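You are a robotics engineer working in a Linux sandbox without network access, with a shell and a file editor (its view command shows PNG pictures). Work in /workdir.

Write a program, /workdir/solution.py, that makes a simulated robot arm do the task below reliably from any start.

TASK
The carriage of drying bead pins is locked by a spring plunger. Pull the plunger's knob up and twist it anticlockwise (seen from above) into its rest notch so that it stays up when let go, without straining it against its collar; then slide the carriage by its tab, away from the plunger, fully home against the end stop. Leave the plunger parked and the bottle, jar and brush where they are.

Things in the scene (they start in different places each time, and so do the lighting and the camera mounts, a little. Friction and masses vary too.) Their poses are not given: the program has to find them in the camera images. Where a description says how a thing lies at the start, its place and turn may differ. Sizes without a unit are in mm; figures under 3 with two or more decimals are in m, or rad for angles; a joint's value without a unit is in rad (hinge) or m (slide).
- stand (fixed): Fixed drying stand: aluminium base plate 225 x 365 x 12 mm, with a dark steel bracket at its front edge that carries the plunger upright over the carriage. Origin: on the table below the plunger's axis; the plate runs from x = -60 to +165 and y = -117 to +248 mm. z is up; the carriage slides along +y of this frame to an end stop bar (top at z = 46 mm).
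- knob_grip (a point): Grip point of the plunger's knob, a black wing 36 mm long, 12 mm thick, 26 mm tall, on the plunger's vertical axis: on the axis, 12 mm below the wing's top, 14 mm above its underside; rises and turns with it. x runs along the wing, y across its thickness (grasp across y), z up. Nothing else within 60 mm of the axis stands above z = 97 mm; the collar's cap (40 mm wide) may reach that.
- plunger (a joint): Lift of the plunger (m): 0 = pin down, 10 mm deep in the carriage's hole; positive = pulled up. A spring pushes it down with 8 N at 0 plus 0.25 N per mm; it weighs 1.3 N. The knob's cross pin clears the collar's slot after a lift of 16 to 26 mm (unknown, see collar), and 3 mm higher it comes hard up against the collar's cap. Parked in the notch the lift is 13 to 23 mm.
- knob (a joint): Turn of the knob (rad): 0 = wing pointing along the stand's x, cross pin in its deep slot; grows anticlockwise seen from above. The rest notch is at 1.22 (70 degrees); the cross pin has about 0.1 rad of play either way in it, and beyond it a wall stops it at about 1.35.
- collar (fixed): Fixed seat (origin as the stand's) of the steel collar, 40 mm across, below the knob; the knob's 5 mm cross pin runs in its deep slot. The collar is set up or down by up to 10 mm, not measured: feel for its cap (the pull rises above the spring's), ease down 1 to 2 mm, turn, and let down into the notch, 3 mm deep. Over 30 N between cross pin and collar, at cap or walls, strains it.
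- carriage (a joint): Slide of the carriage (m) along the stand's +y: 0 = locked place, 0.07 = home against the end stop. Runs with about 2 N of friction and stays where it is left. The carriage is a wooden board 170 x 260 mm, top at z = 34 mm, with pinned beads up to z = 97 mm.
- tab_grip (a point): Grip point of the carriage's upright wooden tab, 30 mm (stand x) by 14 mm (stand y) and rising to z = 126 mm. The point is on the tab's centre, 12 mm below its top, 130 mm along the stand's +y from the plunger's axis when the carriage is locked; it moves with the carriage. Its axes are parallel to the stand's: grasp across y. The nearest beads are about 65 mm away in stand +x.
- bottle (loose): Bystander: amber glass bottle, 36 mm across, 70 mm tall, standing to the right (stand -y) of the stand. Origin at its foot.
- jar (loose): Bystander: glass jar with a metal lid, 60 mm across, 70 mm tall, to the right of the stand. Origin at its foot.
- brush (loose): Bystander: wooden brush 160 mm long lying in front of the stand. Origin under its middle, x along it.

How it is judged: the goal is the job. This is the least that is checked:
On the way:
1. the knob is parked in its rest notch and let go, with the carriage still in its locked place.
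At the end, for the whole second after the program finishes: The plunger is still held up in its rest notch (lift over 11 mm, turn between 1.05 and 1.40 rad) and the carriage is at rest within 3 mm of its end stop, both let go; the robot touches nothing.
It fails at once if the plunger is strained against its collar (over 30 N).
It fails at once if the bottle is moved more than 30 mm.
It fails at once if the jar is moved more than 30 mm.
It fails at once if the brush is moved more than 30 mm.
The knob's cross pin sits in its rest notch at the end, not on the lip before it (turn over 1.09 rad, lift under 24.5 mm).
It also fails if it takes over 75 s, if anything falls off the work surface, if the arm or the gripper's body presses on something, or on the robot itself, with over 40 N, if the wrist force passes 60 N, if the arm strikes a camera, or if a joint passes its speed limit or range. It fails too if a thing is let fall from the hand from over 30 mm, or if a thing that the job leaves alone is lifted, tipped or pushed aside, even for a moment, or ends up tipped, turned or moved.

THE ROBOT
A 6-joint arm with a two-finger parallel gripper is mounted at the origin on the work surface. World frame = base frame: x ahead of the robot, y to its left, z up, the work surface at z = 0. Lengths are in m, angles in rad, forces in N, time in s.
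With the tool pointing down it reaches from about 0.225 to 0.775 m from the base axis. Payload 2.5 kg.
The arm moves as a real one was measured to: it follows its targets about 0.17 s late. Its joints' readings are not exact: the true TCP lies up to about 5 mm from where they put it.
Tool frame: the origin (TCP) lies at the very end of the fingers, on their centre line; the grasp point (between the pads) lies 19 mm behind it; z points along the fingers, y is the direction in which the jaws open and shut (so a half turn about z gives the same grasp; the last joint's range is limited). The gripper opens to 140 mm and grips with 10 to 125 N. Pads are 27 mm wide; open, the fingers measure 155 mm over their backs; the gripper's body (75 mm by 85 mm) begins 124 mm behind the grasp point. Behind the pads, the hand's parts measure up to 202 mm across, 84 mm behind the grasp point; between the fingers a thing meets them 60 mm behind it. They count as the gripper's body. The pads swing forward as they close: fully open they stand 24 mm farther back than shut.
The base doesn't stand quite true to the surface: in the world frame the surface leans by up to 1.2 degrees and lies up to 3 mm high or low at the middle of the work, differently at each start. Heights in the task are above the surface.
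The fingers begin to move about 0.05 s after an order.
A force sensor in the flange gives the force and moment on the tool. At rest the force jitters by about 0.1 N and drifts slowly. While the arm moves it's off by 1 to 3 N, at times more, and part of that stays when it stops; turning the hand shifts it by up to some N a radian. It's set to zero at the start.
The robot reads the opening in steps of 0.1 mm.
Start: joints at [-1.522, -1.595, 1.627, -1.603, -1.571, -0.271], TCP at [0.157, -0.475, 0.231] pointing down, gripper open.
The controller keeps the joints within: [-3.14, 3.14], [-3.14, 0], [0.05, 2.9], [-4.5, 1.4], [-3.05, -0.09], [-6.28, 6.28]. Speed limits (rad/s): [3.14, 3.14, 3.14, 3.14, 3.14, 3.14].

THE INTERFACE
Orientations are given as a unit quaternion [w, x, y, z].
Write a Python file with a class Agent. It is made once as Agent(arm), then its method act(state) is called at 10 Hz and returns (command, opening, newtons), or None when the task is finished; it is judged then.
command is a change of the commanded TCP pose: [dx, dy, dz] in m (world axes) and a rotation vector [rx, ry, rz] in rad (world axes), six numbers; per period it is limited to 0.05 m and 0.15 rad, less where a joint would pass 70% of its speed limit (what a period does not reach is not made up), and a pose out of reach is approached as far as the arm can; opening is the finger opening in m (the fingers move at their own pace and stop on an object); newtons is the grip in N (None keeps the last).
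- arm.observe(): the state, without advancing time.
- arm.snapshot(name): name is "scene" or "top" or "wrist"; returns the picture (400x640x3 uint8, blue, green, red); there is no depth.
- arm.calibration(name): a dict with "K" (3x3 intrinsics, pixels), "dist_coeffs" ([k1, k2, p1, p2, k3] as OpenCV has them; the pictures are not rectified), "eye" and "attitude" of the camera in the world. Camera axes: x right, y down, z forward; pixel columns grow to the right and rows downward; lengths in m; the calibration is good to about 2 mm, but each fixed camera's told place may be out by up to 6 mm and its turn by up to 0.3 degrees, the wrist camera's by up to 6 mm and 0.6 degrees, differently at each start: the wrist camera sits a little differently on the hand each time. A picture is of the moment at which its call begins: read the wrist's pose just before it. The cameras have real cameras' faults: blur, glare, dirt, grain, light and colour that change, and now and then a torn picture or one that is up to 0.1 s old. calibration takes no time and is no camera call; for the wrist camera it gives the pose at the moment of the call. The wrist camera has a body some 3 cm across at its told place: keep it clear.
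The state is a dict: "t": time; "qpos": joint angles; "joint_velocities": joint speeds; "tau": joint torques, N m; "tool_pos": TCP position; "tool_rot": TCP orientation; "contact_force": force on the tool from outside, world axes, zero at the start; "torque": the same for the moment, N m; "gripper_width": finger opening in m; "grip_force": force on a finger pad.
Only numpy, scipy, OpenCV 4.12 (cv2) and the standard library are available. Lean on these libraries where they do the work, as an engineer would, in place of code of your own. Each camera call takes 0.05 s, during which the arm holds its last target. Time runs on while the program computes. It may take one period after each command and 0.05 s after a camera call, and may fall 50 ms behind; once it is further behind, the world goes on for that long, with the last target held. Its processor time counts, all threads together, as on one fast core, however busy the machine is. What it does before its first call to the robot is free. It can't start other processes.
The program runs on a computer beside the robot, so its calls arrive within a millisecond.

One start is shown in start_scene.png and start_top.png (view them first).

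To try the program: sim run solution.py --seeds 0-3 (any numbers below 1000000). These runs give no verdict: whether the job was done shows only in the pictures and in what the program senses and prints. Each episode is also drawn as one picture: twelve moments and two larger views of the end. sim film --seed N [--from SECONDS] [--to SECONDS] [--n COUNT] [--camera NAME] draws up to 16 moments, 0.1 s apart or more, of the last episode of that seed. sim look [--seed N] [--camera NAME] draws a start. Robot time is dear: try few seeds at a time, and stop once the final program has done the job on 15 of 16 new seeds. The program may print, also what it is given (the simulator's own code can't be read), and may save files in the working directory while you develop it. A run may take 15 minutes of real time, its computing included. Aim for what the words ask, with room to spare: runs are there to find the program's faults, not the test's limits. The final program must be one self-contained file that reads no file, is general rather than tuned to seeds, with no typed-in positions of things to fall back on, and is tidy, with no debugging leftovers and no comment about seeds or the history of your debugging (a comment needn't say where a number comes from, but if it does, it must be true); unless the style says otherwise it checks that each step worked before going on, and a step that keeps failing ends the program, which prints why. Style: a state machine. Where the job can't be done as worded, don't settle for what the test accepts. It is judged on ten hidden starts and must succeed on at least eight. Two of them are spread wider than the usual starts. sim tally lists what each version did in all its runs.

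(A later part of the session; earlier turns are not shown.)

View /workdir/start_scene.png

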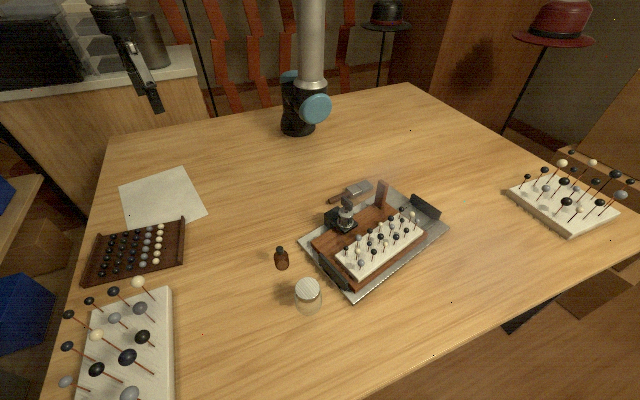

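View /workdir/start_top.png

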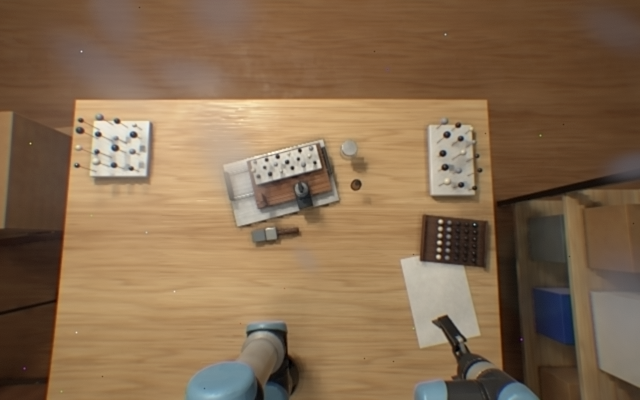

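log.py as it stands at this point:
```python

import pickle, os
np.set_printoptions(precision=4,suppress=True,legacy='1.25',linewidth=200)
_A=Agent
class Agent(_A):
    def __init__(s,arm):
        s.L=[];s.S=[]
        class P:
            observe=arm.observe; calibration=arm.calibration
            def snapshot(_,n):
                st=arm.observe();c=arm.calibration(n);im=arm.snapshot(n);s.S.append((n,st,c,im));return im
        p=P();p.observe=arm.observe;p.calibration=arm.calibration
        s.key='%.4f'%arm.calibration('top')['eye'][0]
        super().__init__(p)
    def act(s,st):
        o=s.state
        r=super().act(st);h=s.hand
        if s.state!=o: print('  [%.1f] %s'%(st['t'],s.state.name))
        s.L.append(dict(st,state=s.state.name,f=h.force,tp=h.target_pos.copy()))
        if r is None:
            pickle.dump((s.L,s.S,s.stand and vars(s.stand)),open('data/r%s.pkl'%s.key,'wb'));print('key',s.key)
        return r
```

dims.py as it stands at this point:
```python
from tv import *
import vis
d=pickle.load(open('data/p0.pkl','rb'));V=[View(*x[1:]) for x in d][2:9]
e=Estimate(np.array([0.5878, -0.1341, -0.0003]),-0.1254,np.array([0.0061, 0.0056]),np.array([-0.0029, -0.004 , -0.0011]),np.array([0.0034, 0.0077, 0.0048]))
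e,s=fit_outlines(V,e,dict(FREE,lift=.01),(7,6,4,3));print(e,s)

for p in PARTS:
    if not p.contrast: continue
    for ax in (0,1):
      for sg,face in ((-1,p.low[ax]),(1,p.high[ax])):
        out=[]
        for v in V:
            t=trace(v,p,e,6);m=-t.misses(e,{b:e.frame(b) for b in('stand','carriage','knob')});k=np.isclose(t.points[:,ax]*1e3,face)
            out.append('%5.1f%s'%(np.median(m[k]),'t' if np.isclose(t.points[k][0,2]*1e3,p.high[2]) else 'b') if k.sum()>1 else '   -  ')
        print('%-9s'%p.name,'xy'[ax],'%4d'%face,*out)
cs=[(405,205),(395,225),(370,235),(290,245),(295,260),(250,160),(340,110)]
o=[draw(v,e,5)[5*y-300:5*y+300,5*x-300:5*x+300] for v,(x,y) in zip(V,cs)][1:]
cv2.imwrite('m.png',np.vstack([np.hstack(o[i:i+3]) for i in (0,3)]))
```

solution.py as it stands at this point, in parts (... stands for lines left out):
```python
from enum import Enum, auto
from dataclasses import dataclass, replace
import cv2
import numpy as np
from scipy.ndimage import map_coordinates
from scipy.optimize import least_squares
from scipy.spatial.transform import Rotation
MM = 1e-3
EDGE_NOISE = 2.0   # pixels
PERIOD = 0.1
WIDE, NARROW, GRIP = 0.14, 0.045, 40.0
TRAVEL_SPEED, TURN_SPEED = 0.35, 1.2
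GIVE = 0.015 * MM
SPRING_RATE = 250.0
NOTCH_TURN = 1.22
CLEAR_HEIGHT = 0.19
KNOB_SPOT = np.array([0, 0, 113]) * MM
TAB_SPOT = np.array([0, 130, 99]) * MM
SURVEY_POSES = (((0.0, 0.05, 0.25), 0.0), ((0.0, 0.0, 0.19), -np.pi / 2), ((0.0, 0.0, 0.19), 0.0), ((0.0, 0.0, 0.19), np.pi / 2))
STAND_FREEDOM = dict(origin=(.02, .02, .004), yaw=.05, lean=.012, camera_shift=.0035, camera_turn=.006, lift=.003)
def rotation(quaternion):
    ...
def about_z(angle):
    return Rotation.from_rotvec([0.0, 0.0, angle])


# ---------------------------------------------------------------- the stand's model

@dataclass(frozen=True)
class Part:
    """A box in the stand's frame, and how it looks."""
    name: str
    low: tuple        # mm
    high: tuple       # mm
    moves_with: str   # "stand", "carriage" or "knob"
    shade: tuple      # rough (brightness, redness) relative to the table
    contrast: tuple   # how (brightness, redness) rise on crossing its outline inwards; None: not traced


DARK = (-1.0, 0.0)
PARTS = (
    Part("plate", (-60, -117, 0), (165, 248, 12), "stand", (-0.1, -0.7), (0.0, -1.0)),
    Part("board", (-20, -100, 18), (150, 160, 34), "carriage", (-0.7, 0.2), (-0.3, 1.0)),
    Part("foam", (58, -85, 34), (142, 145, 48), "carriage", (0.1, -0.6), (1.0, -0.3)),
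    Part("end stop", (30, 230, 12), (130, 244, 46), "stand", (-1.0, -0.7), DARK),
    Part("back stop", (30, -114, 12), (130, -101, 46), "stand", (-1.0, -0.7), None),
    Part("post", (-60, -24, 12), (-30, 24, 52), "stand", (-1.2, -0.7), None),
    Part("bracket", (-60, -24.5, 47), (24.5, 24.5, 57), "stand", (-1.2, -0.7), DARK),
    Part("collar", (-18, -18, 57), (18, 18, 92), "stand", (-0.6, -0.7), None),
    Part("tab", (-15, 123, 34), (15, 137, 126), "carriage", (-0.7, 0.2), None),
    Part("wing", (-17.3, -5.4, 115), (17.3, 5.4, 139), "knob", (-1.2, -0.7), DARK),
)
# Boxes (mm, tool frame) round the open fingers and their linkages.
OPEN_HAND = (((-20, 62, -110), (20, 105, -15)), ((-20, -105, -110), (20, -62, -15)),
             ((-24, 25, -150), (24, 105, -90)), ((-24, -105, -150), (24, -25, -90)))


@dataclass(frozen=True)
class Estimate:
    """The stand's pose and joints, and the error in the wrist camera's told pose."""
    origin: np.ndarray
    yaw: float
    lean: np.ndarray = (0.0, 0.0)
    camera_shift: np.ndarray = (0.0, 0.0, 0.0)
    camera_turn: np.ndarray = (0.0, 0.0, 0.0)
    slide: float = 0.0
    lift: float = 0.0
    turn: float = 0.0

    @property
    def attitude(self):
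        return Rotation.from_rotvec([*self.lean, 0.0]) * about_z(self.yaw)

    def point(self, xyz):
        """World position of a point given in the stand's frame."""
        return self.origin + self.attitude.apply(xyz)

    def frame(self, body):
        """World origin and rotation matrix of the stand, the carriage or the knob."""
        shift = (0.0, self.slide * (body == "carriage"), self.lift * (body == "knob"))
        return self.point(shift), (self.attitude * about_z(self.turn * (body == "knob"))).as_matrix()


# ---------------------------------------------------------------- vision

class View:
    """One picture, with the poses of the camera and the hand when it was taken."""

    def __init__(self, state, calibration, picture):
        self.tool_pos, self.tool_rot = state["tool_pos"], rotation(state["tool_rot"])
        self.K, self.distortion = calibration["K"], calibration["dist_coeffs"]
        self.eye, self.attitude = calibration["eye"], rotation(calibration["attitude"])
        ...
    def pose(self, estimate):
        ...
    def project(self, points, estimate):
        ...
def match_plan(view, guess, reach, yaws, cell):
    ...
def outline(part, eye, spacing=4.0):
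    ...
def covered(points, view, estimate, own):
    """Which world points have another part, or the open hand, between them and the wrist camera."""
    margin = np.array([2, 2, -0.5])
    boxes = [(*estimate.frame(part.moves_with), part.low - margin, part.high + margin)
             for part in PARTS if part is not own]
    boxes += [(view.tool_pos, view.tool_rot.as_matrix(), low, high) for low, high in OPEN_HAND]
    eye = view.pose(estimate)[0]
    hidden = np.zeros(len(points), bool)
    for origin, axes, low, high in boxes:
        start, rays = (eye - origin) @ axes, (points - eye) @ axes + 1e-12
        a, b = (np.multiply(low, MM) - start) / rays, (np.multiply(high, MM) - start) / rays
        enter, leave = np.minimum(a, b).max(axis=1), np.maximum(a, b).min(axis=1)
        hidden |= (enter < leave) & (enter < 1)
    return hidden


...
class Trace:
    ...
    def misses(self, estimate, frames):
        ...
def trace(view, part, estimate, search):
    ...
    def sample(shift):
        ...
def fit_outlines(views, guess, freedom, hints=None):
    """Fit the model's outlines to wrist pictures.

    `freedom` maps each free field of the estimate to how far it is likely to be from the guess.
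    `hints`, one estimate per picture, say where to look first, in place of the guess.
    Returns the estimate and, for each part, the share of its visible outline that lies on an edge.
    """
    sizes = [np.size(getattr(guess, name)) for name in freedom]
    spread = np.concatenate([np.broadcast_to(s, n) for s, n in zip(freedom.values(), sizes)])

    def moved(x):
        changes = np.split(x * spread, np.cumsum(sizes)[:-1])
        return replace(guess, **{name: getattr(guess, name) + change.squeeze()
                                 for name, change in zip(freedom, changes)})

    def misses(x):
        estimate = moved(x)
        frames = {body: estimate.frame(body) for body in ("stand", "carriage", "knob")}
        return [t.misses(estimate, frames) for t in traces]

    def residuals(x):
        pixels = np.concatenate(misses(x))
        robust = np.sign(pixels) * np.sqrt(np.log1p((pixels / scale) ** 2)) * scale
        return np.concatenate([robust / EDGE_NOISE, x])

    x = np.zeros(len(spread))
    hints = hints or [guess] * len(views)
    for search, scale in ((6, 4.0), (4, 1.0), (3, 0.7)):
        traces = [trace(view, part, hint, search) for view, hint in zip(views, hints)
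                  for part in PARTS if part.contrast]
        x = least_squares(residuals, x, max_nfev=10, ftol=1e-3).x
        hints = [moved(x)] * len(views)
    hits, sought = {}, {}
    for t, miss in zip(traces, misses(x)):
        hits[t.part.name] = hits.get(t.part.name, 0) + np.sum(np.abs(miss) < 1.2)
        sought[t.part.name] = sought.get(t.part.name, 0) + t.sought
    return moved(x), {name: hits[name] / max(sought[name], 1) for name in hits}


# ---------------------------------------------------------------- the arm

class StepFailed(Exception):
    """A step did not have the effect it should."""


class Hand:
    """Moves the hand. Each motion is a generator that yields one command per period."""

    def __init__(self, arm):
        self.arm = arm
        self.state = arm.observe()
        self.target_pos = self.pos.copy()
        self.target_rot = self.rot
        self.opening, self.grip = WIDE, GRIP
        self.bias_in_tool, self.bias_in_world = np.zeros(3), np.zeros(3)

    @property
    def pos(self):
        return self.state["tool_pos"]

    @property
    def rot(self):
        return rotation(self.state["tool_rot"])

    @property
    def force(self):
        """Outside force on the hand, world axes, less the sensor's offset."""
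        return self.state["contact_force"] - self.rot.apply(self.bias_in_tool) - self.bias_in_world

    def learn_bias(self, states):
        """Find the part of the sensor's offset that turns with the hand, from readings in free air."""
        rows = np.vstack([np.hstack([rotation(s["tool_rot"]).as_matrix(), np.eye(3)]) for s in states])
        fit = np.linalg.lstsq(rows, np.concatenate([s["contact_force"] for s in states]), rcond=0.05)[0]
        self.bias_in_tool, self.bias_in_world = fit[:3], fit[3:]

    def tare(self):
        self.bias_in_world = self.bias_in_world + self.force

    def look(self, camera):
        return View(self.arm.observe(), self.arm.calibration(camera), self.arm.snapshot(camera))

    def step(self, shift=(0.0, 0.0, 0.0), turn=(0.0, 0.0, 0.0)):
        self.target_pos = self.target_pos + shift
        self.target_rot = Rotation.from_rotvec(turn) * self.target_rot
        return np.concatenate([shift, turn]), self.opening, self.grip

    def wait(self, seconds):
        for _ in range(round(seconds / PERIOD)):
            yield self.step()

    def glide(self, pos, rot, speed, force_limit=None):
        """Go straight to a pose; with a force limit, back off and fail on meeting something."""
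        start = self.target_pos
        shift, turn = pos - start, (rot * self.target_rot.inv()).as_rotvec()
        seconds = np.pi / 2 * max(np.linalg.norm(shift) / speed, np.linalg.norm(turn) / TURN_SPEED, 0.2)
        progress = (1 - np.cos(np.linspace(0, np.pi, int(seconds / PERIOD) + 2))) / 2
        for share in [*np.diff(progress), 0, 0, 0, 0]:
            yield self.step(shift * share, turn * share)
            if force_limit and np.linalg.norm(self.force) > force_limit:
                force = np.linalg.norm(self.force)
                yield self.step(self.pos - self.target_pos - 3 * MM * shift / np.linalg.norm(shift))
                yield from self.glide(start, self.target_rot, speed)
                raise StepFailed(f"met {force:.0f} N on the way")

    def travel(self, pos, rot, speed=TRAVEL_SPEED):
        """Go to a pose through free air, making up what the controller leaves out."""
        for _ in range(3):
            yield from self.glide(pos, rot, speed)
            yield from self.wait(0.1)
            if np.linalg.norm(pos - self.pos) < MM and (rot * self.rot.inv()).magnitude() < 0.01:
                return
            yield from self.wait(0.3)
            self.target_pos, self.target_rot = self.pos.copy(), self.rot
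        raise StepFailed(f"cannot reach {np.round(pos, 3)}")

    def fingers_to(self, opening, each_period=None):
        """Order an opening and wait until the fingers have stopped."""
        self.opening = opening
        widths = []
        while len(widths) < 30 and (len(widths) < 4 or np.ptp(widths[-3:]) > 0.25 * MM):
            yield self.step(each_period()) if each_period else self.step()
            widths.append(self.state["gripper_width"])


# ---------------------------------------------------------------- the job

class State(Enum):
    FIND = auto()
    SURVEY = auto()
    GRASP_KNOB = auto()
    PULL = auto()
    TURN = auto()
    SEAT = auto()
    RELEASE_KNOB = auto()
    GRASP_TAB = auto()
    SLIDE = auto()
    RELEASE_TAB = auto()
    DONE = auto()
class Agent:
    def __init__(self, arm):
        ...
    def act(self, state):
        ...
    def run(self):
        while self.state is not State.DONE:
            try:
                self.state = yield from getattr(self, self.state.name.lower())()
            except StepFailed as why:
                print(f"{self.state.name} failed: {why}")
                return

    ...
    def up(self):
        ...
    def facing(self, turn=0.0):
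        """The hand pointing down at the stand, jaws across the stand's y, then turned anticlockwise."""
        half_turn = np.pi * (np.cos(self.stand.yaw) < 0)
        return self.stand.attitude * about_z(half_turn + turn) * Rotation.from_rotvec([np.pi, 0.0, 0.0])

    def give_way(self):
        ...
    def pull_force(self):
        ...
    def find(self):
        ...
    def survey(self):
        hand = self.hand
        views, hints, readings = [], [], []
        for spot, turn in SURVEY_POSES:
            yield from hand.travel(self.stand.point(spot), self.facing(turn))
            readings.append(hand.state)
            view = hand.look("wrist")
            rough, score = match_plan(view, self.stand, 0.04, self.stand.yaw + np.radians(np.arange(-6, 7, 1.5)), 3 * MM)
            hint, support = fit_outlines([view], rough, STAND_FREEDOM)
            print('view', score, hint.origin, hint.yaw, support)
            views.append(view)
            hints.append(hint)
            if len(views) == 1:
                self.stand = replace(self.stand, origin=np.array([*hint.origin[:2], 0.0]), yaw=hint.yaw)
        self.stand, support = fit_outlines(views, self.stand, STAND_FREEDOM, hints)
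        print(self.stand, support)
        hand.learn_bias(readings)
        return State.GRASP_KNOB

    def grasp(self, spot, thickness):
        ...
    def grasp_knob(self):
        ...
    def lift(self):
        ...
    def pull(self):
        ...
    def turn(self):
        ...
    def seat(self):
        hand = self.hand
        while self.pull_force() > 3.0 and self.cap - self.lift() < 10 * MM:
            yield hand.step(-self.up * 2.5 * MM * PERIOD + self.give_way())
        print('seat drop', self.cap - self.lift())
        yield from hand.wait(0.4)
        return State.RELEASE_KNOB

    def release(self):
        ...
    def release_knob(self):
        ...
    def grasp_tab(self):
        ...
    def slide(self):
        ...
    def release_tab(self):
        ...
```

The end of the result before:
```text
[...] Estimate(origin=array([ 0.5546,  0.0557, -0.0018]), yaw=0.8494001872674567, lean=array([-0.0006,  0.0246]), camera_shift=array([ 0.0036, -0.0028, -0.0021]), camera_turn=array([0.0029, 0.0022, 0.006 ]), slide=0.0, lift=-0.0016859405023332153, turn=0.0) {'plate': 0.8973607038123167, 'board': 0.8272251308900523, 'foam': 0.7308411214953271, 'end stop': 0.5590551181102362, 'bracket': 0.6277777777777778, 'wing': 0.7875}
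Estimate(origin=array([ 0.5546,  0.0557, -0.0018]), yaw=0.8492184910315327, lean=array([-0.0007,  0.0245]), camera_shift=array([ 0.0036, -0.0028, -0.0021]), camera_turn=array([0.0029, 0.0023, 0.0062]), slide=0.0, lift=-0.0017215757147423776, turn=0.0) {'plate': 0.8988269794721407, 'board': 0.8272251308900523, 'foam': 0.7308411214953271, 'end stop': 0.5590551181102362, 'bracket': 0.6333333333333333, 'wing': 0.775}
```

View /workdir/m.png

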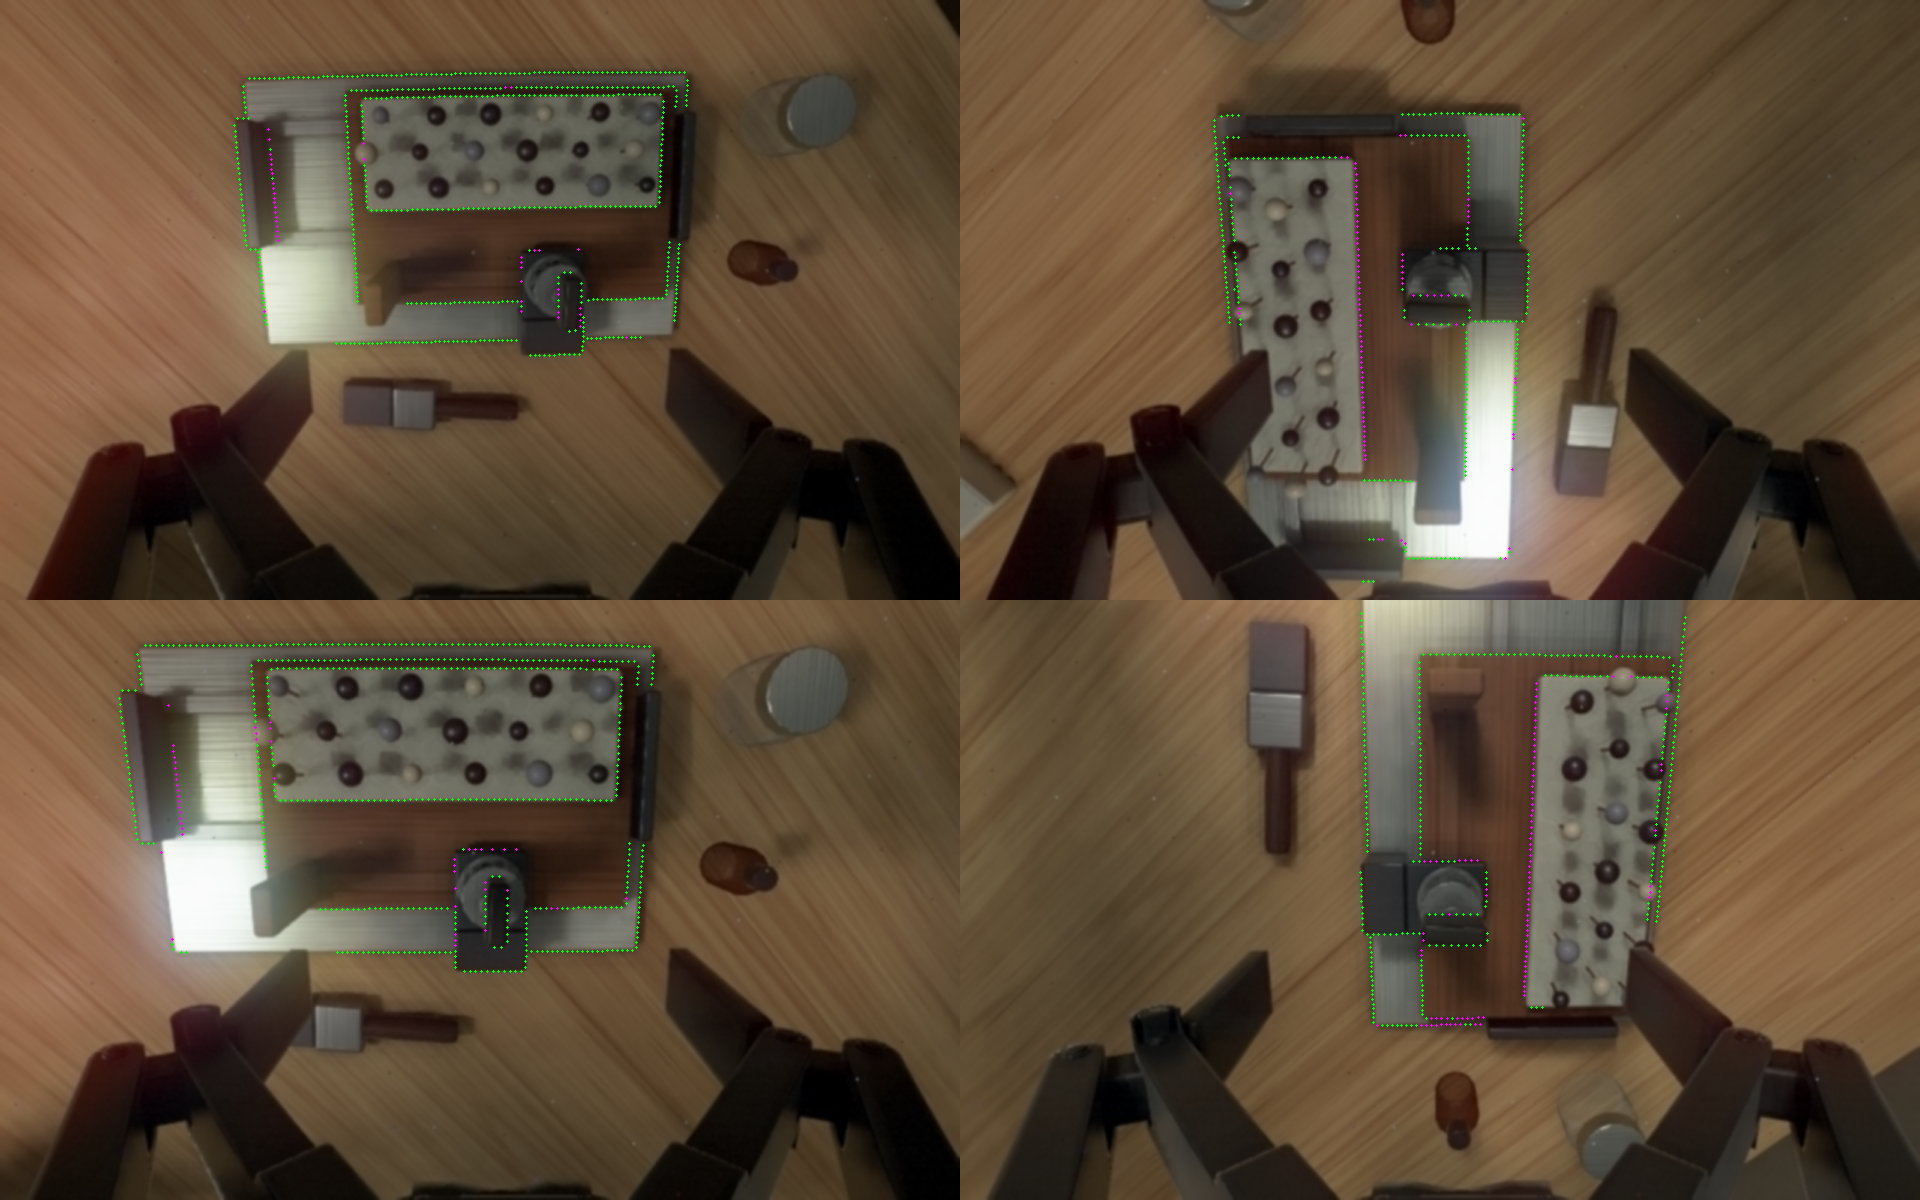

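```bash
cd /workdir; cat > solution.py <<'E'
"""Park the spring plunger in its rest notch, then slide the bead carriage home.

A fixed camera gives the stand's rough place. Wrist pictures from several turns of the hand give its
exact pose together with the wrist camera's mounting error. The collar's cap, the notch and the end
stop are found by feel. Units are m, rad, N and s unless marked otherwise.
"""
from collections import Counter
from dataclasses import dataclass, replace
from enum import Enum, auto

import cv2
import numpy as np
from scipy.ndimage import map_coordinates
from scipy.optimize import least_squares
from scipy.spatial.transform import Rotation

MM = 1e-3
PERIOD = 0.1
TRIES = 3                       # a step that fails this often ends the program

# The hand
WIDE, NARROW, GRIP = 0.14, 0.045, 40.0
TRAVEL_SPEED, TURN_SPEED, APPROACH_SPEED = 0.35, 1.2, 0.07
GIVE = 0.02 * MM                # shift per period for each newton of unwanted side force
BUMP_FORCE = 8.0

# Where the fingertips go, in the stand's frame
CLEAR_HEIGHT = 0.19
KNOB_SPOT = np.array([0, 0, 113]) * MM
TAB_SPOT = np.array([0, 130, 99]) * MM
OVERVIEW = (0.0, 0.06, 0.25)
OVER_KNOB = (0.0, 0.0, CLEAR_HEIGHT)
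SURVEY_TURNS = (-1.4, 1.4, 0.0)

# The mechanism
WING_THICKNESS, TAB_THICKNESS = 12 * MM, 14 * MM
SPRING_PRELOAD, SPRING_RATE = 9.3, 250.0    # the preload includes the plunger's weight
CAP_LOWEST, CAP_HIGHEST = 19 * MM, 29 * MM
CAP_FORCE = 4.0                 # pull above the spring's that marks the cap
EASE = 1.4 * MM                 # the knob turns this far below the cap
NOTCH_BELOW_CAP = 6 * MM        # the lip before the notch is 3 mm higher
NOTCH_TURN = 1.22
WALL_MOMENT = 0.2
STROKE = 70 * MM
STOP_FORCE = 9.0

# Vision
SEARCH_CENTRE, SEARCH_REACH = (0.5, 0.0, 0.0), 0.5     # covers the arm's reach ahead of the base
MIN_CORRELATION, MIN_SUPPORT = 0.35, 0.55
EDGE_NOISE = 2.0                # pixels
STAND_FREEDOM = dict(origin=(0.02, 0.02, 0.004), yaw=0.05, lean=0.012,
                     camera_shift=0.0035, camera_turn=0.006, lift=0.003)
JOINT_FREEDOM = dict(origin=0.002, slide=0.004, lift=0.003, turn=0.1)


def rotation(quaternion):
    return Rotation.from_quat(quaternion, scalar_first=True)


def about_z(angle):
    return Rotation.from_rotvec([0.0, 0.0, angle])


# ---------------------------------------------------------------- the stand's model

@dataclass(frozen=True)
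class Part:
    """A box in the stand's frame, and how it looks."""
    name: str
    low: tuple              # mm
    high: tuple             # mm
    body: str               # "stand", "carriage" or "knob"
    shade: tuple            # rough log (brightness, redness) relative to the table
    contrast: tuple = None  # how (brightness, redness) rise inside its outline, if that is traced


DARK = (-1.0, 0.0)
PARTS = (
    Part("plate", (-60, -117, 0), (165, 248, 12), "stand", (-0.1, -0.7), (0.0, -1.0)),
    Part("board", (-20, -100, 18), (150, 160, 34), "carriage", (-0.7, 0.2), (-0.3, 1.0)),
    Part("foam", (58, -85, 34), (142, 145, 48), "carriage", (0.1, -0.6), (1.0, -0.3)),
    Part("end stop", (30, 230, 12), (130, 244, 46), "stand", (-1.0, -0.7), DARK),
    Part("back stop", (30, -114, 12), (130, -101, 46), "stand", (-1.0, -0.7)),
    Part("post", (-60, -24, 12), (-30, 24, 52), "stand", (-1.2, -0.7)),
    Part("bracket", (-60, -24.5, 47), (24.5, 24.5, 57), "stand", (-1.2, -0.7), DARK),
    Part("collar", (-18, -18, 57), (18, 18, 92), "stand", (-0.6, -0.7)),
    Part("tab", (-15, 123, 34), (15, 137, 126), "carriage", (-0.7, 0.2)),
    Part("wing", (-17.3, -5.4, 115), (17.3, 5.4, 139), "knob", (-1.2, -0.7), DARK),
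)
# Boxes (mm, tool frame) round the wide open fingers and their linkages.
OPEN_HAND = (((-20, 62, -110), (20, 105, -15)), ((-20, -105, -110), (20, -62, -15)),
             ((-24, 25, -150), (24, 105, -90)), ((-24, -105, -150), (24, -25, -90)))


@dataclass(frozen=True)
class Estimate:
    """The stand's pose and joints, and the error in the wrist camera's told pose."""
    origin: tuple
    yaw: float = 0.0
    lean: tuple = (0.0, 0.0)
    camera_shift: tuple = (0.0, 0.0, 0.0)
    camera_turn: tuple = (0.0, 0.0, 0.0)
    slide: float = 0.0
    lift: float = 0.0
    turn: float = 0.0

    @property
    def attitude(self):
        return Rotation.from_rotvec([*self.lean, 0.0]) * about_z(self.yaw)

    def point(self, xyz):
        """World position of a point given in the stand's frame."""
        return self.origin + self.attitude.apply(xyz)

    def frames(self):
        """World origin and rotation matrix of each body."""
        axes = self.attitude.as_matrix()
        return {"stand": (np.array(self.origin), axes),
                "carriage": (self.origin + axes[:, 1] * self.slide, axes),
                "knob": (self.origin + axes[:, 2] * self.lift, axes @ about_z(self.turn).as_matrix())}


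# ---------------------------------------------------------------- vision

class View:
    """One picture, with the poses of the camera and the hand when it was taken."""

    def __init__(self, state, calibration, picture):
        self.tool_pos, self.tool_rot = state["tool_pos"], rotation(state["tool_rot"])
        self.K, self.distortion = calibration["K"], calibration["dist_coeffs"]
        self.told_eye, self.told_attitude = calibration["eye"], rotation(calibration["attitude"])
        self.picture = cv2.GaussianBlur(picture.astype(np.float32), (0, 0), 0.8)

    def eye(self, estimate):
        return self.told_eye + self.told_attitude.apply(estimate.camera_shift)

    def project(self, points, estimate):
        """Pixels of world points. The lenses' distortion is radial."""
        attitude = self.told_attitude * Rotation.from_rotvec(estimate.camera_turn)
        rays = (points - self.eye(estimate)) @ attitude.as_matrix()
        xy = rays[:, :2] / np.maximum(rays[:, 2:], MM)
        r2 = np.sum(xy ** 2, axis=1, keepdims=True)
        k1, k2, _, _, k3 = self.distortion
        return xy * (1 + r2 * (k1 + r2 * (k2 + r2 * k3))) * np.diag(self.K)[:2] + self.K[:2, 2]


def match_plan(view, guess, reach, yaws, cell):
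    """Find the stand's plan in a picture flattened onto the board's height.

    Searches `reach` either way from the guess; returns the estimate and its correlation.
    """
    low, high = np.array([-80, -137]) * MM, np.array([185, 268]) * MM
    size = np.round((high - low) / cell).astype(int)
    plan = np.zeros((size[1], size[0], 2), np.float32)
    for part in PARTS:
        corners = np.array([part.low[:2], part.high[:2]]) * MM
        (x0, y0), (x1, y1) = np.round((corners - low) / cell).astype(int)
        plan[y0:y1, x0:x1] = part.shade
    plan = cv2.GaussianBlur(plan, (0, 0), 1.0)

    middle = (low + high) / 2
    centre = guess.point([*middle, 34 * MM])
    half = int((reach + np.linalg.norm(high - middle)) / cell)
    steps = np.arange(-half, half + 1) * cell
    grid = centre + np.dstack([*np.meshgrid(steps, steps), np.zeros((len(steps), len(steps)))])
    pixels = view.project(grid.reshape(-1, 3), guess).reshape(*grid.shape[:2], 2)
    pixels = np.clip(pixels, -1, 1000).astype(np.float32)
    flat = np.log(cv2.remap(view.picture, pixels, None, cv2.INTER_LINEAR, borderMode=cv2.BORDER_REPLICATE) + 10)
    shades = np.dstack([flat.mean(axis=2), flat[..., 2] - flat[..., 0]])

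    window = size + 2 * int(reach / cell)
    best, best_score = guess, -np.inf
    for yaw in yaws:
        axes = about_z(yaw).as_matrix()[:2, :2]
        warp = np.column_stack([axes, half - axes @ (window - 1) / 2])
        turned = cv2.warpAffine(shades, warp, tuple(window), flags=cv2.INTER_LINEAR | cv2.WARP_INVERSE_MAP,
                                borderMode=cv2.BORDER_REPLICATE)
        scores = sum(cv2.matchTemplate(turned[..., c], plan[..., c], cv2.TM_CCOEFF_NORMED) for c in (0, 1)) / 2
        _, score, _, corner = cv2.minMaxLoc(scores)
        if score > best_score:
            xy = centre[:2] + axes @ ((corner - (window - size) / 2) * cell - middle)
            best, best_score = replace(guess, origin=(*xy, guess.origin[2]), yaw=yaw), score
    return best, best_score


def outline(part, eye):
    """Points on those top edges of a box that bound it as seen from `eye`, and their outward normals."""
    points, normals = [np.empty((0, 3))], [np.empty((0, 3))]
    for across, along in ((0, 1), (1, 0)):
        run = np.linspace(part.low[along] + 3, part.high[along] - 3, int((part.high[along] - part.low[along]) / 4))
        for sign, face in ((-1, part.low[across]), (1, part.high[across])):
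            side_slant = sign * (eye[across] - face * MM) / eye[2]
            if side_slant < 0.03:
                edge = np.zeros((len(run), 3))
                edge[:, across], edge[:, along], edge[:, 2] = face, run, part.high[2]
                points.append(edge * MM)
                normals.append(np.tile(sign * np.eye(3)[across], (len(run), 1)))
    return np.vstack(points), np.vstack(normals)


def covered(points, view, estimate, own):
    """Which world points have another part, or the open hand, between them and the wrist camera."""
    margin, frames, eye = np.array([2, 2, -0.5]), estimate.frames(), view.eye(estimate)
    boxes = [(*frames[part.body], part.low - margin, part.high + margin) for part in PARTS if part is not own]
    boxes += [(view.tool_pos, view.tool_rot.as_matrix(), low, high) for low, high in OPEN_HAND]
    hidden = np.zeros(len(points), bool)
    for origin, axes, low, high in boxes:
        start, rays = (eye - origin) @ axes, (points - eye) @ axes + 1e-12
        a, b = (np.multiply(low, MM) - start) / rays, (np.multiply(high, MM) - start) / rays
        enter, leave = np.minimum(a, b).max(axis=1), np.maximum(a, b).min(axis=1)
        hidden |= (enter < leave) & (enter < 1)
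    return hidden


class Trace:
    """A part's outline, as found within `search` pixels of where an estimate puts it in a wrist picture."""

    def __init__(self, view, part, estimate, search):
        self.view, self.part = view, part
        origin, axes = estimate.frames()[part.body]
        points, outward = outline(part, (view.eye(estimate) - origin) @ axes)
        world, outward = origin + points @ axes.T, outward @ axes.T
        pixels = view.project(world, estimate)
        tangents = view.project(world + MM * np.cross(axes[:, 2], outward), estimate) - pixels
        normals = tangents[:, ::-1] * [-1, 1] / np.linalg.norm(tangents, axis=1, keepdims=True)
        limits = np.array(view.picture.shape[1::-1]) - search - 3
        seen = np.all((pixels > search + 2) & (pixels < limits), axis=1) & ~covered(world, view, estimate, part)
        points, pixels, normals = points[seen], pixels[seen], normals[seen]

        brightness, redness = part.contrast
        channel = cv2.transform(view.picture, brightness / 3 + redness * np.array([[-1.0, 0.0, 1.0]]))
        offsets = np.arange(-search - 0.25, search + 0.5, 0.25)

        def profile(shift):
            probes = pixels[:, None] + (offsets[:, None] + shift) * normals[:, None]
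            return map_coordinates(channel, [probes[..., 1], probes[..., 0]], order=1)

        fall = profile(-0.75) - profile(0.75)
        peak = fall.argmax(axis=1)
        found = (peak > 0) & (peak < len(offsets) - 1) & (fall.max(axis=1) > 3)
        self.sought = len(points)
        self.points, self.normals = points[found], normals[found]
        self.pixels = (pixels + offsets[peak, None] * normals)[found]

    def misses(self, estimate, frames):
        """How many pixels the estimate's outline lies outside the found one."""
        origin, axes = frames[self.part.body]
        expected = self.view.project(origin + self.points @ axes.T, estimate)
        return np.sum((expected - self.pixels) * self.normals, axis=1)


def fit_outlines(views, guess, freedom, hints=None):
    """Fit the model's outlines to wrist pictures.

    `freedom` maps each free field of the estimate to how far it is likely to be from the guess.
    `hints`, one estimate per picture, say where to look first in place of the guess.
    Returns the estimate and its support: per body, the share of visible outline that lies on an edge.
    """
    sizes = [np.size(getattr(guess, name)) for name in freedom]
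    spread = np.concatenate([np.broadcast_to(s, n) for s, n in zip(freedom.values(), sizes)])

    def moved(x):
        changes = np.split(x * spread, np.cumsum(sizes)[:-1])
        return replace(guess, **{name: getattr(guess, name) + change.squeeze()
                                 for name, change in zip(freedom, changes)})

    def misses(x, traces):
        estimate = moved(x)
        frames = estimate.frames()
        return [trace.misses(estimate, frames) for trace in traces]

    def residuals(x, traces, scale):
        # A Cauchy loss on the edges only: the guess keeps its full pull.
        pixels = np.concatenate(misses(x, traces))
        robust = np.sign(pixels) * scale * np.sqrt(np.log1p((pixels / scale) ** 2))
        return np.concatenate([robust / EDGE_NOISE, x])

    x = np.zeros(len(spread))
    hints = hints or [guess] * len(views)
    for search, scale in ((6, 4.0), (4, 1.0), (3, 0.7)):
        traces = [Trace(view, part, hint, search) for view, hint in zip(views, hints)
                  for part in PARTS if part.contrast]
        x = least_squares(residuals, x, args=(traces, scale), max_nfev=10, ftol=1e-3).x
        hints = [moved(x)] * len(views)

    hits, sought = Counter(), Counter()
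    for trace, miss in zip(traces, misses(x, traces)):
        hits[trace.part.body] += np.sum(np.abs(miss) < 1.5)
        sought[trace.part.body] += trace.sought
    return moved(x), {body: hits[body] / max(sought[body], 1) for body in sought}


def convincing(support):
    return (support["stand"] + support["carriage"]) / 2 > MIN_SUPPORT


# ---------------------------------------------------------------- the hand

class StepFailed(Exception):
    """A step did not have the effect it should."""


def require(condition, why):
    if not condition:
        raise StepFailed(why)


def smooth_shares(seconds):
    """The share of a move to make in each period, starting and ending gently."""
    return np.diff(1 - np.cos(np.linspace(0, np.pi, int(seconds / PERIOD) + 2))) / 2


class Hand:
    """Moves the hand. Each motion is a generator that yields one command per period."""

    def __init__(self, arm):
        self.arm = arm
        self.state = arm.observe()
        self.target_pos, self.target_rot = self.pos, self.rot
        self.opening = WIDE
        self.bias_in_tool, self.bias_in_world = np.zeros(3), np.zeros(3)

    @property
    def pos(self):
        return np.array(self.state["tool_pos"])

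    @property
    def rot(self):
        return rotation(self.state["tool_rot"])

    @property
    def width(self):
        return self.state["gripper_width"]

    @property
    def force(self):
        """Outside force on the hand, world axes, less the sensor's offset."""
        return self.state["contact_force"] - self.rot.apply(self.bias_in_tool) - self.bias_in_world

    def learn_bias(self, states):
        """Find the part of the sensor's offset that turns with the hand, from readings in free air."""
        rows = np.vstack([np.hstack([rotation(s["tool_rot"]).as_matrix(), np.eye(3)]) for s in states])
        fit = np.linalg.lstsq(rows, np.concatenate([s["contact_force"] for s in states]), rcond=0.05)[0]
        self.bias_in_tool, self.bias_in_world = fit[:3], fit[3:]

    def tare(self):
        self.bias_in_world = self.bias_in_world + self.force

    def give_way(self, axis):
        """A small shift along the force across `axis`, which centres the hand on what it holds."""
        force = self.force
        sideways = force - axis * (force @ axis)
        size = np.linalg.norm(sideways)
        return sideways / max(size, 1e-6) * np.clip((size - 1.0) * GIVE, 0.0, 0.5 * MM)

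    def look(self, camera):
        return View(self.arm.observe(), self.arm.calibration(camera), self.arm.snapshot(camera))

    def step(self, shift=(0.0, 0.0, 0.0), turn=(0.0, 0.0, 0.0)):
        self.target_pos = self.target_pos + shift
        self.target_rot = Rotation.from_rotvec(turn) * self.target_rot
        return np.concatenate([shift, turn]), self.opening, GRIP

    def wait(self, seconds):
        for _ in range(round(seconds / PERIOD)):
            yield self.step()

    def glide(self, pos, rot, speed, force_limit=np.inf):
        """Go straight to a pose; on meeting more than the force limit, step back and fail."""
        shift, turn = pos - self.target_pos, (rot * self.target_rot.inv()).as_rotvec()
        seconds = np.pi / 2 * max(np.linalg.norm(shift) / speed, np.linalg.norm(turn) / TURN_SPEED)
        for share in [*smooth_shares(seconds), 0, 0, 0, 0]:
            yield self.step(shift * share, turn * share)
            force = np.linalg.norm(self.force)
            if force > force_limit:
                yield self.step(self.pos - self.target_pos - 3 * MM * shift / np.linalg.norm(shift))
                raise StepFailed(f"the fingers met {force:.0f} N on the way")

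    def travel(self, pos, rot, speed=TRAVEL_SPEED, tolerance=MM):
        """Go to a pose through free air and come to rest, making up what the controller leaves out."""
        for _ in range(TRIES):
            yield from self.glide(pos, rot, speed)
            for _ in range(10):
                yield self.step()
                if np.abs(self.state["joint_velocities"]).max() < 0.01:
                    break
            miss, twist = np.linalg.norm(pos - self.pos), (rot * self.rot.inv()).magnitude()
            if miss > MM or twist > 0.01:
                self.target_pos, self.target_rot = self.pos, self.rot
            if miss < tolerance and twist < 0.01:
                return
        raise StepFailed(f"the arm cannot reach {np.round(pos, 3)}")

    def fingers_to(self, opening):
        """Order an opening and wait until the fingers have stopped."""
        self.opening = opening
        widths = []
        while len(widths) < 30 and (len(widths) < 4 or np.ptp(widths[-3:]) > 0.25 * MM):
            yield self.step()
            widths.append(self.width)


# ---------------------------------------------------------------- the job

class State(Enum):
    FIND = auto()
    SURVEY = auto()
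    GRASP_KNOB = auto()
    PULL = auto()
    TURN = auto()
    SEAT = auto()
    RELEASE_KNOB = auto()
    GRASP_TAB = auto()
    SLIDE = auto()
    RELEASE_TAB = auto()
    PUT_KNOB_BACK = auto()
    LEAVE_KNOB = auto()
    LEAVE_TAB = auto()
    DONE = auto()
    GAVE_UP = auto()


# Each state is run by the Agent's method of the same name: (next if it worked, next if it failed).
TRANSITIONS = {
    State.FIND: (State.SURVEY, State.FIND),
    State.SURVEY: (State.GRASP_KNOB, State.FIND),
    State.GRASP_KNOB: (State.PULL, State.LEAVE_KNOB),
    State.PULL: (State.TURN, State.PUT_KNOB_BACK),
    State.TURN: (State.SEAT, State.PUT_KNOB_BACK),
    State.SEAT: (State.RELEASE_KNOB, State.PUT_KNOB_BACK),
    State.RELEASE_KNOB: (State.GRASP_TAB, State.SURVEY),
    State.GRASP_TAB: (State.SLIDE, State.LEAVE_TAB),
    State.SLIDE: (State.RELEASE_TAB, State.LEAVE_TAB),
    State.RELEASE_TAB: (State.DONE, State.GRASP_TAB),
    State.PUT_KNOB_BACK: (State.LEAVE_KNOB, State.GAVE_UP),
    State.LEAVE_KNOB: (State.SURVEY, State.GAVE_UP),
    State.LEAVE_TAB: (State.GRASP_TAB, State.GAVE_UP),
}
TIDYING_UP = (State.PUT_KNOB_BACK, State.LEAVE_KNOB, State.LEAVE_TAB)


class Agent:
    def __init__(self, arm):
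        self.hand = Hand(arm)
        self.home = (self.hand.pos, self.hand.rot)
        self.stand = None       # the latest Estimate
        self.bottom = None      # where the hand was when it took the knob
        self.cap = None         # the lift at which the cap was felt
        self.turned = 0.0       # how far the hand has turned the knob
        self.failures = Counter()
        self.state = State.FIND
        self.commands = self.run()

    def act(self, state):
        self.hand.state = state
        return next(self.commands, None)

    def run(self):
        reason = None
        while self.state not in (State.DONE, State.GAVE_UP):
            worked, failed = TRANSITIONS[self.state]
            try:
                yield from getattr(self, self.state.name.lower())()
                following = worked
            except StepFailed as why:
                reason = f"{self.state.name} failed: {why}"
                print(reason)
                self.failures[self.state] += 1
                following = failed
            if max(self.failures.values(), default=0) >= TRIES and following not in TIDYING_UP:
                following = State.GAVE_UP
            self.state = following
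        print("Done: plunger parked, carriage home." if self.state is State.DONE else f"Gave up. {reason}")

    # ---- states

    def find(self):
        """Get the stand's rough place from a fixed camera, with the arm out of the way."""
        if self.stand:
            yield from self.hand.travel(*self.home)
        camera = ("top", "scene")[(self.failures[State.FIND] + self.failures[State.SURVEY]) % 2]
        stand, score = match_plan(self.hand.look(camera), Estimate(SEARCH_CENTRE), SEARCH_REACH,
                                  np.radians(np.arange(-180, 180, 4)), 5 * MM)
        yield self.hand.step()
        require(score > MIN_CORRELATION, f"no stand in the {camera} picture (correlation {score:.2f})")
        self.stand = stand

    def survey(self):
        """Fit the stand's pose and the wrist camera's mounting to pictures from all round the knob."""
        self.stand = Estimate((*self.stand.origin[:2], 0.0), self.stand.yaw)
        first = yield from self.sight(OVERVIEW, 0.0)
        require(first, "the wrist camera does not see the stand")
        self.stand = Estimate((*first[1].origin[:2], 0.0), first[1].yaw)
        sightings, readings = [first], []
        for turn in SURVEY_TURNS:
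            sightings.append((yield from self.sight(OVER_KNOB, turn)))
            readings.append(self.hand.state)
        views, hints = zip(*filter(None, sightings))
        require(len(views) >= 3, "too few wrist pictures show the stand")
        stand, support = fit_outlines(views, self.stand, STAND_FREEDOM, hints)
        require(convincing(support), "the wrist pictures disagree about the stand")
        self.stand = stand
        self.hand.learn_bias(readings)

    def grasp_knob(self):
        yield from self.grasp(KNOB_SPOT, WING_THICKNESS)
        self.bottom, self.cap, self.turned = self.hand.pos, None, 0.0

    def pull(self):
        """Lift until the pull rises above the spring's, then ease down from the cap."""
        hand, preloads = self.hand, []
        for _ in range(150):
            preload = self.pull_force - SPRING_RATE * self.lift
            if len(preloads) >= 5 and preload > np.median(preloads[-15:]) + CAP_FORCE:
                break
            require(preload < SPRING_PRELOAD + 12, "the plunger sticks")
            require(self.lift < CAP_HIGHEST + 4 * MM, "no cap was felt")
            if self.lift > 3 * MM:
                require(preload > SPRING_PRELOAD / 3, "the knob is not in the hand")
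                preloads.append(preload)
            speed = 8 * MM if self.lift < CAP_LOWEST - 6 * MM else 2 * MM
            yield hand.step(self.up * speed * PERIOD + hand.give_way(self.up))
        else:
            raise StepFailed("the arm does not rise")
        self.cap = self.lift
        yield hand.step(-self.up * EASE)
        yield from hand.wait(0.4)
        require(self.cap > CAP_LOWEST - 2 * MM, f"the plunger stopped at {self.cap / MM:.1f} mm, short of the cap")
        yield from self.settle_below_cap()
        require(abs(self.cap - EASE - self.lift) < 0.7 * MM, "the knob did not ease down from the cap")

    def turn(self):
        yield from self.turn_knob_to(NOTCH_TURN)

    def seat(self):
        """Let the knob down; the notch takes the spring's load lower than the lip does."""
        yield from self.let_down(self.cap - NOTCH_BELOW_CAP)
        drop = self.cap - self.lift
        require(abs(drop - NOTCH_BELOW_CAP) < 1.5 * MM, f"the knob came to rest {drop / MM:.1f} mm below the cap")
        self.stand = replace(self.stand, lift=self.lift, turn=NOTCH_TURN)

    def release_knob(self):
        yield from self.let_go()
        yield from self.hand.fingers_to(WIDE)
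        yield from self.confirm("knob", dict(lift=0.0, turn=0.0), "the knob fell back into its slot")

    def grasp_tab(self):
        yield from self.grasp(TAB_SPOT + [0.0, self.stand.slide, 0.0], TAB_THICKNESS)

    def slide(self):
        """Push the carriage until it stops, slowly where the pin or the end stop may meet it."""
        hand = self.hand
        along = self.stand.attitude.apply([0.0, 1.0, 0.0])
        start, before = hand.pos, self.stand.slide
        while -hand.force @ along < STOP_FORCE:
            ordered = (hand.target_pos - start) @ along
            if before + ordered > STROKE + 8 * MM:
                break
            speed = 25 * MM if 4 * MM < ordered < STROKE - before - 7 * MM else 5 * MM
            yield hand.step(along * speed * PERIOD + hand.give_way(along))
        blocked, slide = -hand.force @ along >= STOP_FORCE, before + (hand.pos - start) @ along
        self.stand = replace(self.stand, slide=min(slide, STROKE))
        yield hand.step(along * ((hand.pos - hand.target_pos) @ along))
        yield from hand.wait(0.5)
        require(blocked, "no end stop was felt")
        require(slide > STROKE - 3 * MM, f"the carriage stopped at {slide / MM:.1f} mm")

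    def release_tab(self):
        yield from self.let_go()
        self.hand.opening = WIDE
        yield from self.hand.travel(self.stand.point(OVERVIEW), self.facing(), tolerance=0.03)
        seen = yield from self.confirm("carriage", dict(slide=0.0), "the carriage is still in its locked place")
        require(seen.slide > STROKE - 3 * MM, f"the carriage stands at {seen.slide / MM:.1f} mm")

    def put_knob_back(self):
        """Return the knob to the bottom of its deep slot without letting it snap down."""
        if self.turned:
            yield from self.settle_below_cap()
            yield from self.turn_knob_to(0.0)
        yield from self.let_down(0.0)

    def leave_knob(self):
        yield from self.let_go()

    def leave_tab(self):
        yield from self.let_go()

    # ---- what the states share

    @property
    def up(self):
        return self.stand.attitude.apply([0.0, 0.0, 1.0])

    @property
    def lift(self):
        return (self.hand.pos - self.bottom) @ self.up

    @property
    def pull_force(self):
        return -self.hand.force @ self.up

    def facing(self, turn=0.0):
        """The hand pointing down at the stand, jaws across the stand's y, then turned anticlockwise."""
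        half_turn = np.pi * (np.cos(self.stand.yaw) < 0)
        return self.stand.attitude * about_z(half_turn + turn) * Rotation.from_rotvec([np.pi, 0.0, 0.0])

    def sight(self, spot, turn):
        """Go to a viewpoint; return a good wrist picture and the estimate that fits it, or None."""
        self.hand.opening = WIDE
        yield from self.hand.travel(self.stand.point(spot), self.facing(turn), tolerance=0.03)
        yaws = self.stand.yaw + np.radians(np.arange(-6, 7, 1.5))
        for _ in range(TRIES):
            view = self.hand.look("wrist")
            rough, _ = match_plan(view, self.stand, 0.04, yaws, 3 * MM)
            estimate, support = fit_outlines([view], rough, STAND_FREEDOM)
            yield self.hand.step()
            if convincing(support):
                return view, estimate
        return None

    def confirm(self, body, undone, why):
        """Look at a body; fail if it fits the picture clearly better with its joints `undone`."""
        for _ in range(TRIES):
            views = [self.hand.look("wrist")]
            seen, support = fit_outlines(views, self.stand, JOINT_FREEDOM)
            _, rival = fit_outlines(views, replace(self.stand, **undone), JOINT_FREEDOM)
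            yield self.hand.step()
            if rival[body] < support[body] + 0.25:
                return seen
        self.stand = replace(self.stand, **undone)
        raise StepFailed(why)

    def grasp(self, spot, thickness):
        """Come down over an upright piece, close on it across the stand's y, and centre on it."""
        hand = self.hand
        hand.opening = NARROW
        yield from hand.travel(self.stand.point([*spot[:2], CLEAR_HEIGHT]), self.facing())
        if abs(hand.width - NARROW) > MM:
            yield from hand.fingers_to(NARROW)
        hand.tare()
        yield from hand.glide(self.stand.point(spot), self.facing(), APPROACH_SPEED, BUMP_FORCE)
        yield from hand.wait(0.2)
        hand.tare()
        yield from hand.fingers_to(0.0)
        for _ in range(6):
            yield hand.step(hand.give_way(self.up))
        require(abs(hand.width - thickness) < 4 * MM and hand.state["grip_force"] > GRIP / 2,
                f"the fingers closed to {hand.width / MM:.1f} mm")

    def let_go(self):
        """Open the fingers and rise straight up, clear of everything."""
        hand = self.hand
        yield from hand.fingers_to(NARROW)
        require(hand.width > NARROW - 5 * MM, "the fingers did not open")
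        height = (hand.target_pos - self.stand.origin) @ self.up
        yield from hand.travel(hand.target_pos + self.up * (CLEAR_HEIGHT - height), hand.target_rot, 0.15)

    def hold_below_cap(self):
        """A shift that keeps the measured lift between lip and cap; the arm sags under the spring."""
        correction = np.clip(0.15 * (self.cap - EASE - self.lift), -0.4 * MM, 0.4 * MM)
        return self.up * correction + self.hand.give_way(self.up)

    def settle_below_cap(self):
        for _ in range(30):
            yield self.hand.step(self.hold_below_cap())
            if abs(self.cap - EASE - self.lift) < 0.3 * MM:
                return

    def turn_knob_to(self, goal):
        """Turn the lifted knob; a sudden moment against the turn means that its cross pin met a wall."""
        hand, angle, moments = self.hand, goal - self.turned, []
        for share in [*smooth_shares(1.0 + 2.0 * abs(angle)), 0, 0, 0, 0]:
            self.turned += angle * share
            yield hand.step(self.hold_below_cap(), self.up * angle * share)
            moments.append(-np.sign(angle) * hand.state["torque"] @ self.up)
            if moments[-1] > np.median(moments[-10:]) + WALL_MOMENT:
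                back = (hand.rot * hand.target_rot.inv()).as_rotvec() @ self.up - 0.03 * np.sign(angle)
                back = np.clip(back, -0.14, 0.14)
                self.turned += back
                yield hand.step(turn=self.up * back)
                raise StepFailed(f"the knob met a wall at {self.turned:.2f} rad")

    def let_down(self, floor):
        """Lower the knob until the spring's load leaves the hand, which is expected at the lift `floor`."""
        hand = self.hand
        for _ in range(100):
            if self.pull_force < 4.0:
                yield from hand.wait(0.3)
                return
            require(self.lift > floor - 3 * MM, "nothing took the spring's load")
            speed = 8 * MM if self.lift > floor + 6 * MM else 2.5 * MM
            yield hand.step(-self.up * speed * PERIOD + hand.give_way(self.up))
        raise StepFailed("the knob does not go down")
E
cat >> log.py <<'E'
_mp,_fo=match_plan,fit_outlines
def match_plan(*a):
    r=_mp(*a)
    if a[2]>.1: print('  plan %.2f'%r[1],np.array(r[0].origin),np.degrees(r[0].yaw))
    return r
def fit_outlines(v,g,f,h=None):
    e,s=r=_fo(v,g,f,h)
    ss=' '.join('%.2f'%x for x in s.values())
    if h: print('  joint',ss,e.origin,'%.3f'%e.yaw,e.lean,e.camera_shift,e.camera_turn,'%.4f'%e.lift)
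    elif 'slide' in f: print('  check',ss,'slide %.4f lift %.4f turn %.3f'%(e.slide,e.lift,e.turn))
    else: print('  view',ss)
    return r
E
sed -i "s/        if s.state!=o: print.*//" log.py
cat > summ.py <<'E'
import pickle,sys,numpy as np,itertools
from scipy.spatial.transform import Rotation as R
for k in sys.argv[1:]:
    L,S,e=pickle.load(open('data/r%s.pkl'%k,'rb'))
    A=(R.from_rotvec([*e['lean'],0])*R.from_euler('z',e['yaw'])).inv()
    print(k,' '.join('%s@%.0f'%(n[:7],next(g)['t']) for n,g in itertools.groupby(L,lambda l:l['state'])))
    def g(n):
        l=[x for x in L if x['state']==n]
        return np.array([A.apply(x['tool_pos']-e['origin'])*1e3 for x in l]),np.array([A.apply(x['f']) for x in l]),np.array([A.apply(x['torque'])[2] for x in l])
    try:
        p,f,_=g('PULL');t,ft,m=g('TURN');s,fs,_=g('SEAT');r,_,_=g('RELEASE_KNOB');d,fd,_=g('SLIDE');c=p[:,2].max();gk,fg,_=g('GRASP_KNOB')
        print('   cap %.1f over-spring %.1f | turn below cap %.1f..%.1f dm %.3f | seat %.1f | off %s side grasp %.1f pull %.1f turn %.1f seat %.1f | slide %.1f F %.1f side %.1f'%(c-p[0,2],(-f[:,2]-9.3-.25*(p[:,2]-p[0,2])).max(),(c-t[:,2]).min(),(c-t[:,2]).max(),max(-m[i]+np.median(m[max(0,i-9):i+1]) for i in range(len(m))),c-r[0,2],np.round(t[0,:2],1),*[np.hypot(*x[:,:2].T).max() for x in (fg[-14:],f,ft,fs)],d[:,1].max()-d[0,1],-fd[:,1].min(),np.hypot(fd[:,0],fd[:,2]).max()))
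    except Exception as x: print('   incomplete',x)
E
cat > t2.py <<'E'
from solution import *
import pickle
np.set_printoptions(precision=4,suppress=True,legacy='1.25',linewidth=200)
d=pickle.load(open('data/p0.pkl','rb'));L,S,e=pickle.load(open('data/r0.4195.pkl','rb'))
for x in [d[0],d[1],S[0]]:
    e,s=match_plan(View(*x[1:]),Estimate(SEARCH_CENTRE),SEARCH_REACH,np.radians(np.arange(-180,180,4)),.005);print(e.origin,e.yaw,s)
V=[View(*x[1:]) for x in S[1:]];H=[]
for v in V:
    r,_=match_plan(v,e,.04,e.yaw+np.radians(np.arange(-6,7,1.5)),.003);h,s=fit_outlines([v],r,STAND_FREEDOM);H.append(h);print(s)
print(fit_outlines(V,e,STAND_FREEDOM,H))
print(fit_outlines(V[:1],replace(e,origin=(.4,-.1,0)),STAND_FREEDOM)[1],fit_outlines(V[:1],replace(e,yaw=e.yaw+.2),STAND_FREEDOM)[1])
E
python3 t2.py
```

```text
(0.5928306189071635, -0.13254025141007353, 0.0) -0.13962634015954636 0.6525548696517944
(0.5878792785634557, -0.13184438590527323, 0.0) -0.13962634015954636 0.5228449106216431
(0.5511987458968416, 0.06330757263312708, 0.0) 0.8377580409572782 0.8314181566238403
{'stand': 0.9917695473251029, 'carriage': 0.9875389408099688, 'knob': 0.4}
{'stand': 0.7959183673469388, 'carriage': 0.8223684210526315, 'knob': 0.8333333333333334}
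{'stand': 0.8654545454545455, 'carriage': 0.964968152866242, 'knob': 0.8333333333333334}
{'stand': 0.9880952380952381, 'carriage': 0.6962616822429907, 'knob': 1.0}
(Estimate(origin=array([ 0.5546,  0.0556, -0.0019]), yaw=0.8503113170401458, lean=array([-0.0008,  0.022 ]), camera_shift=array([ 0.0035, -0.0025, -0.0021]), camera_turn=array([0.0034, 0.0025, 0.0049]), slide=0.0, lift=-0.0007526520707316029, turn=0.0), {'stand': 0.8977528089887641, 'carriage': 0.8937437934458788, 'knob': 0.8076923076923077})
{'stand': 0.046511627906976744, 'carriage': 0.039473684210526314, 'knob': 0.0} {'stand': 0.15447154471544716, 'carriage': 0.1365079365079365, 'knob': 0.0}
```

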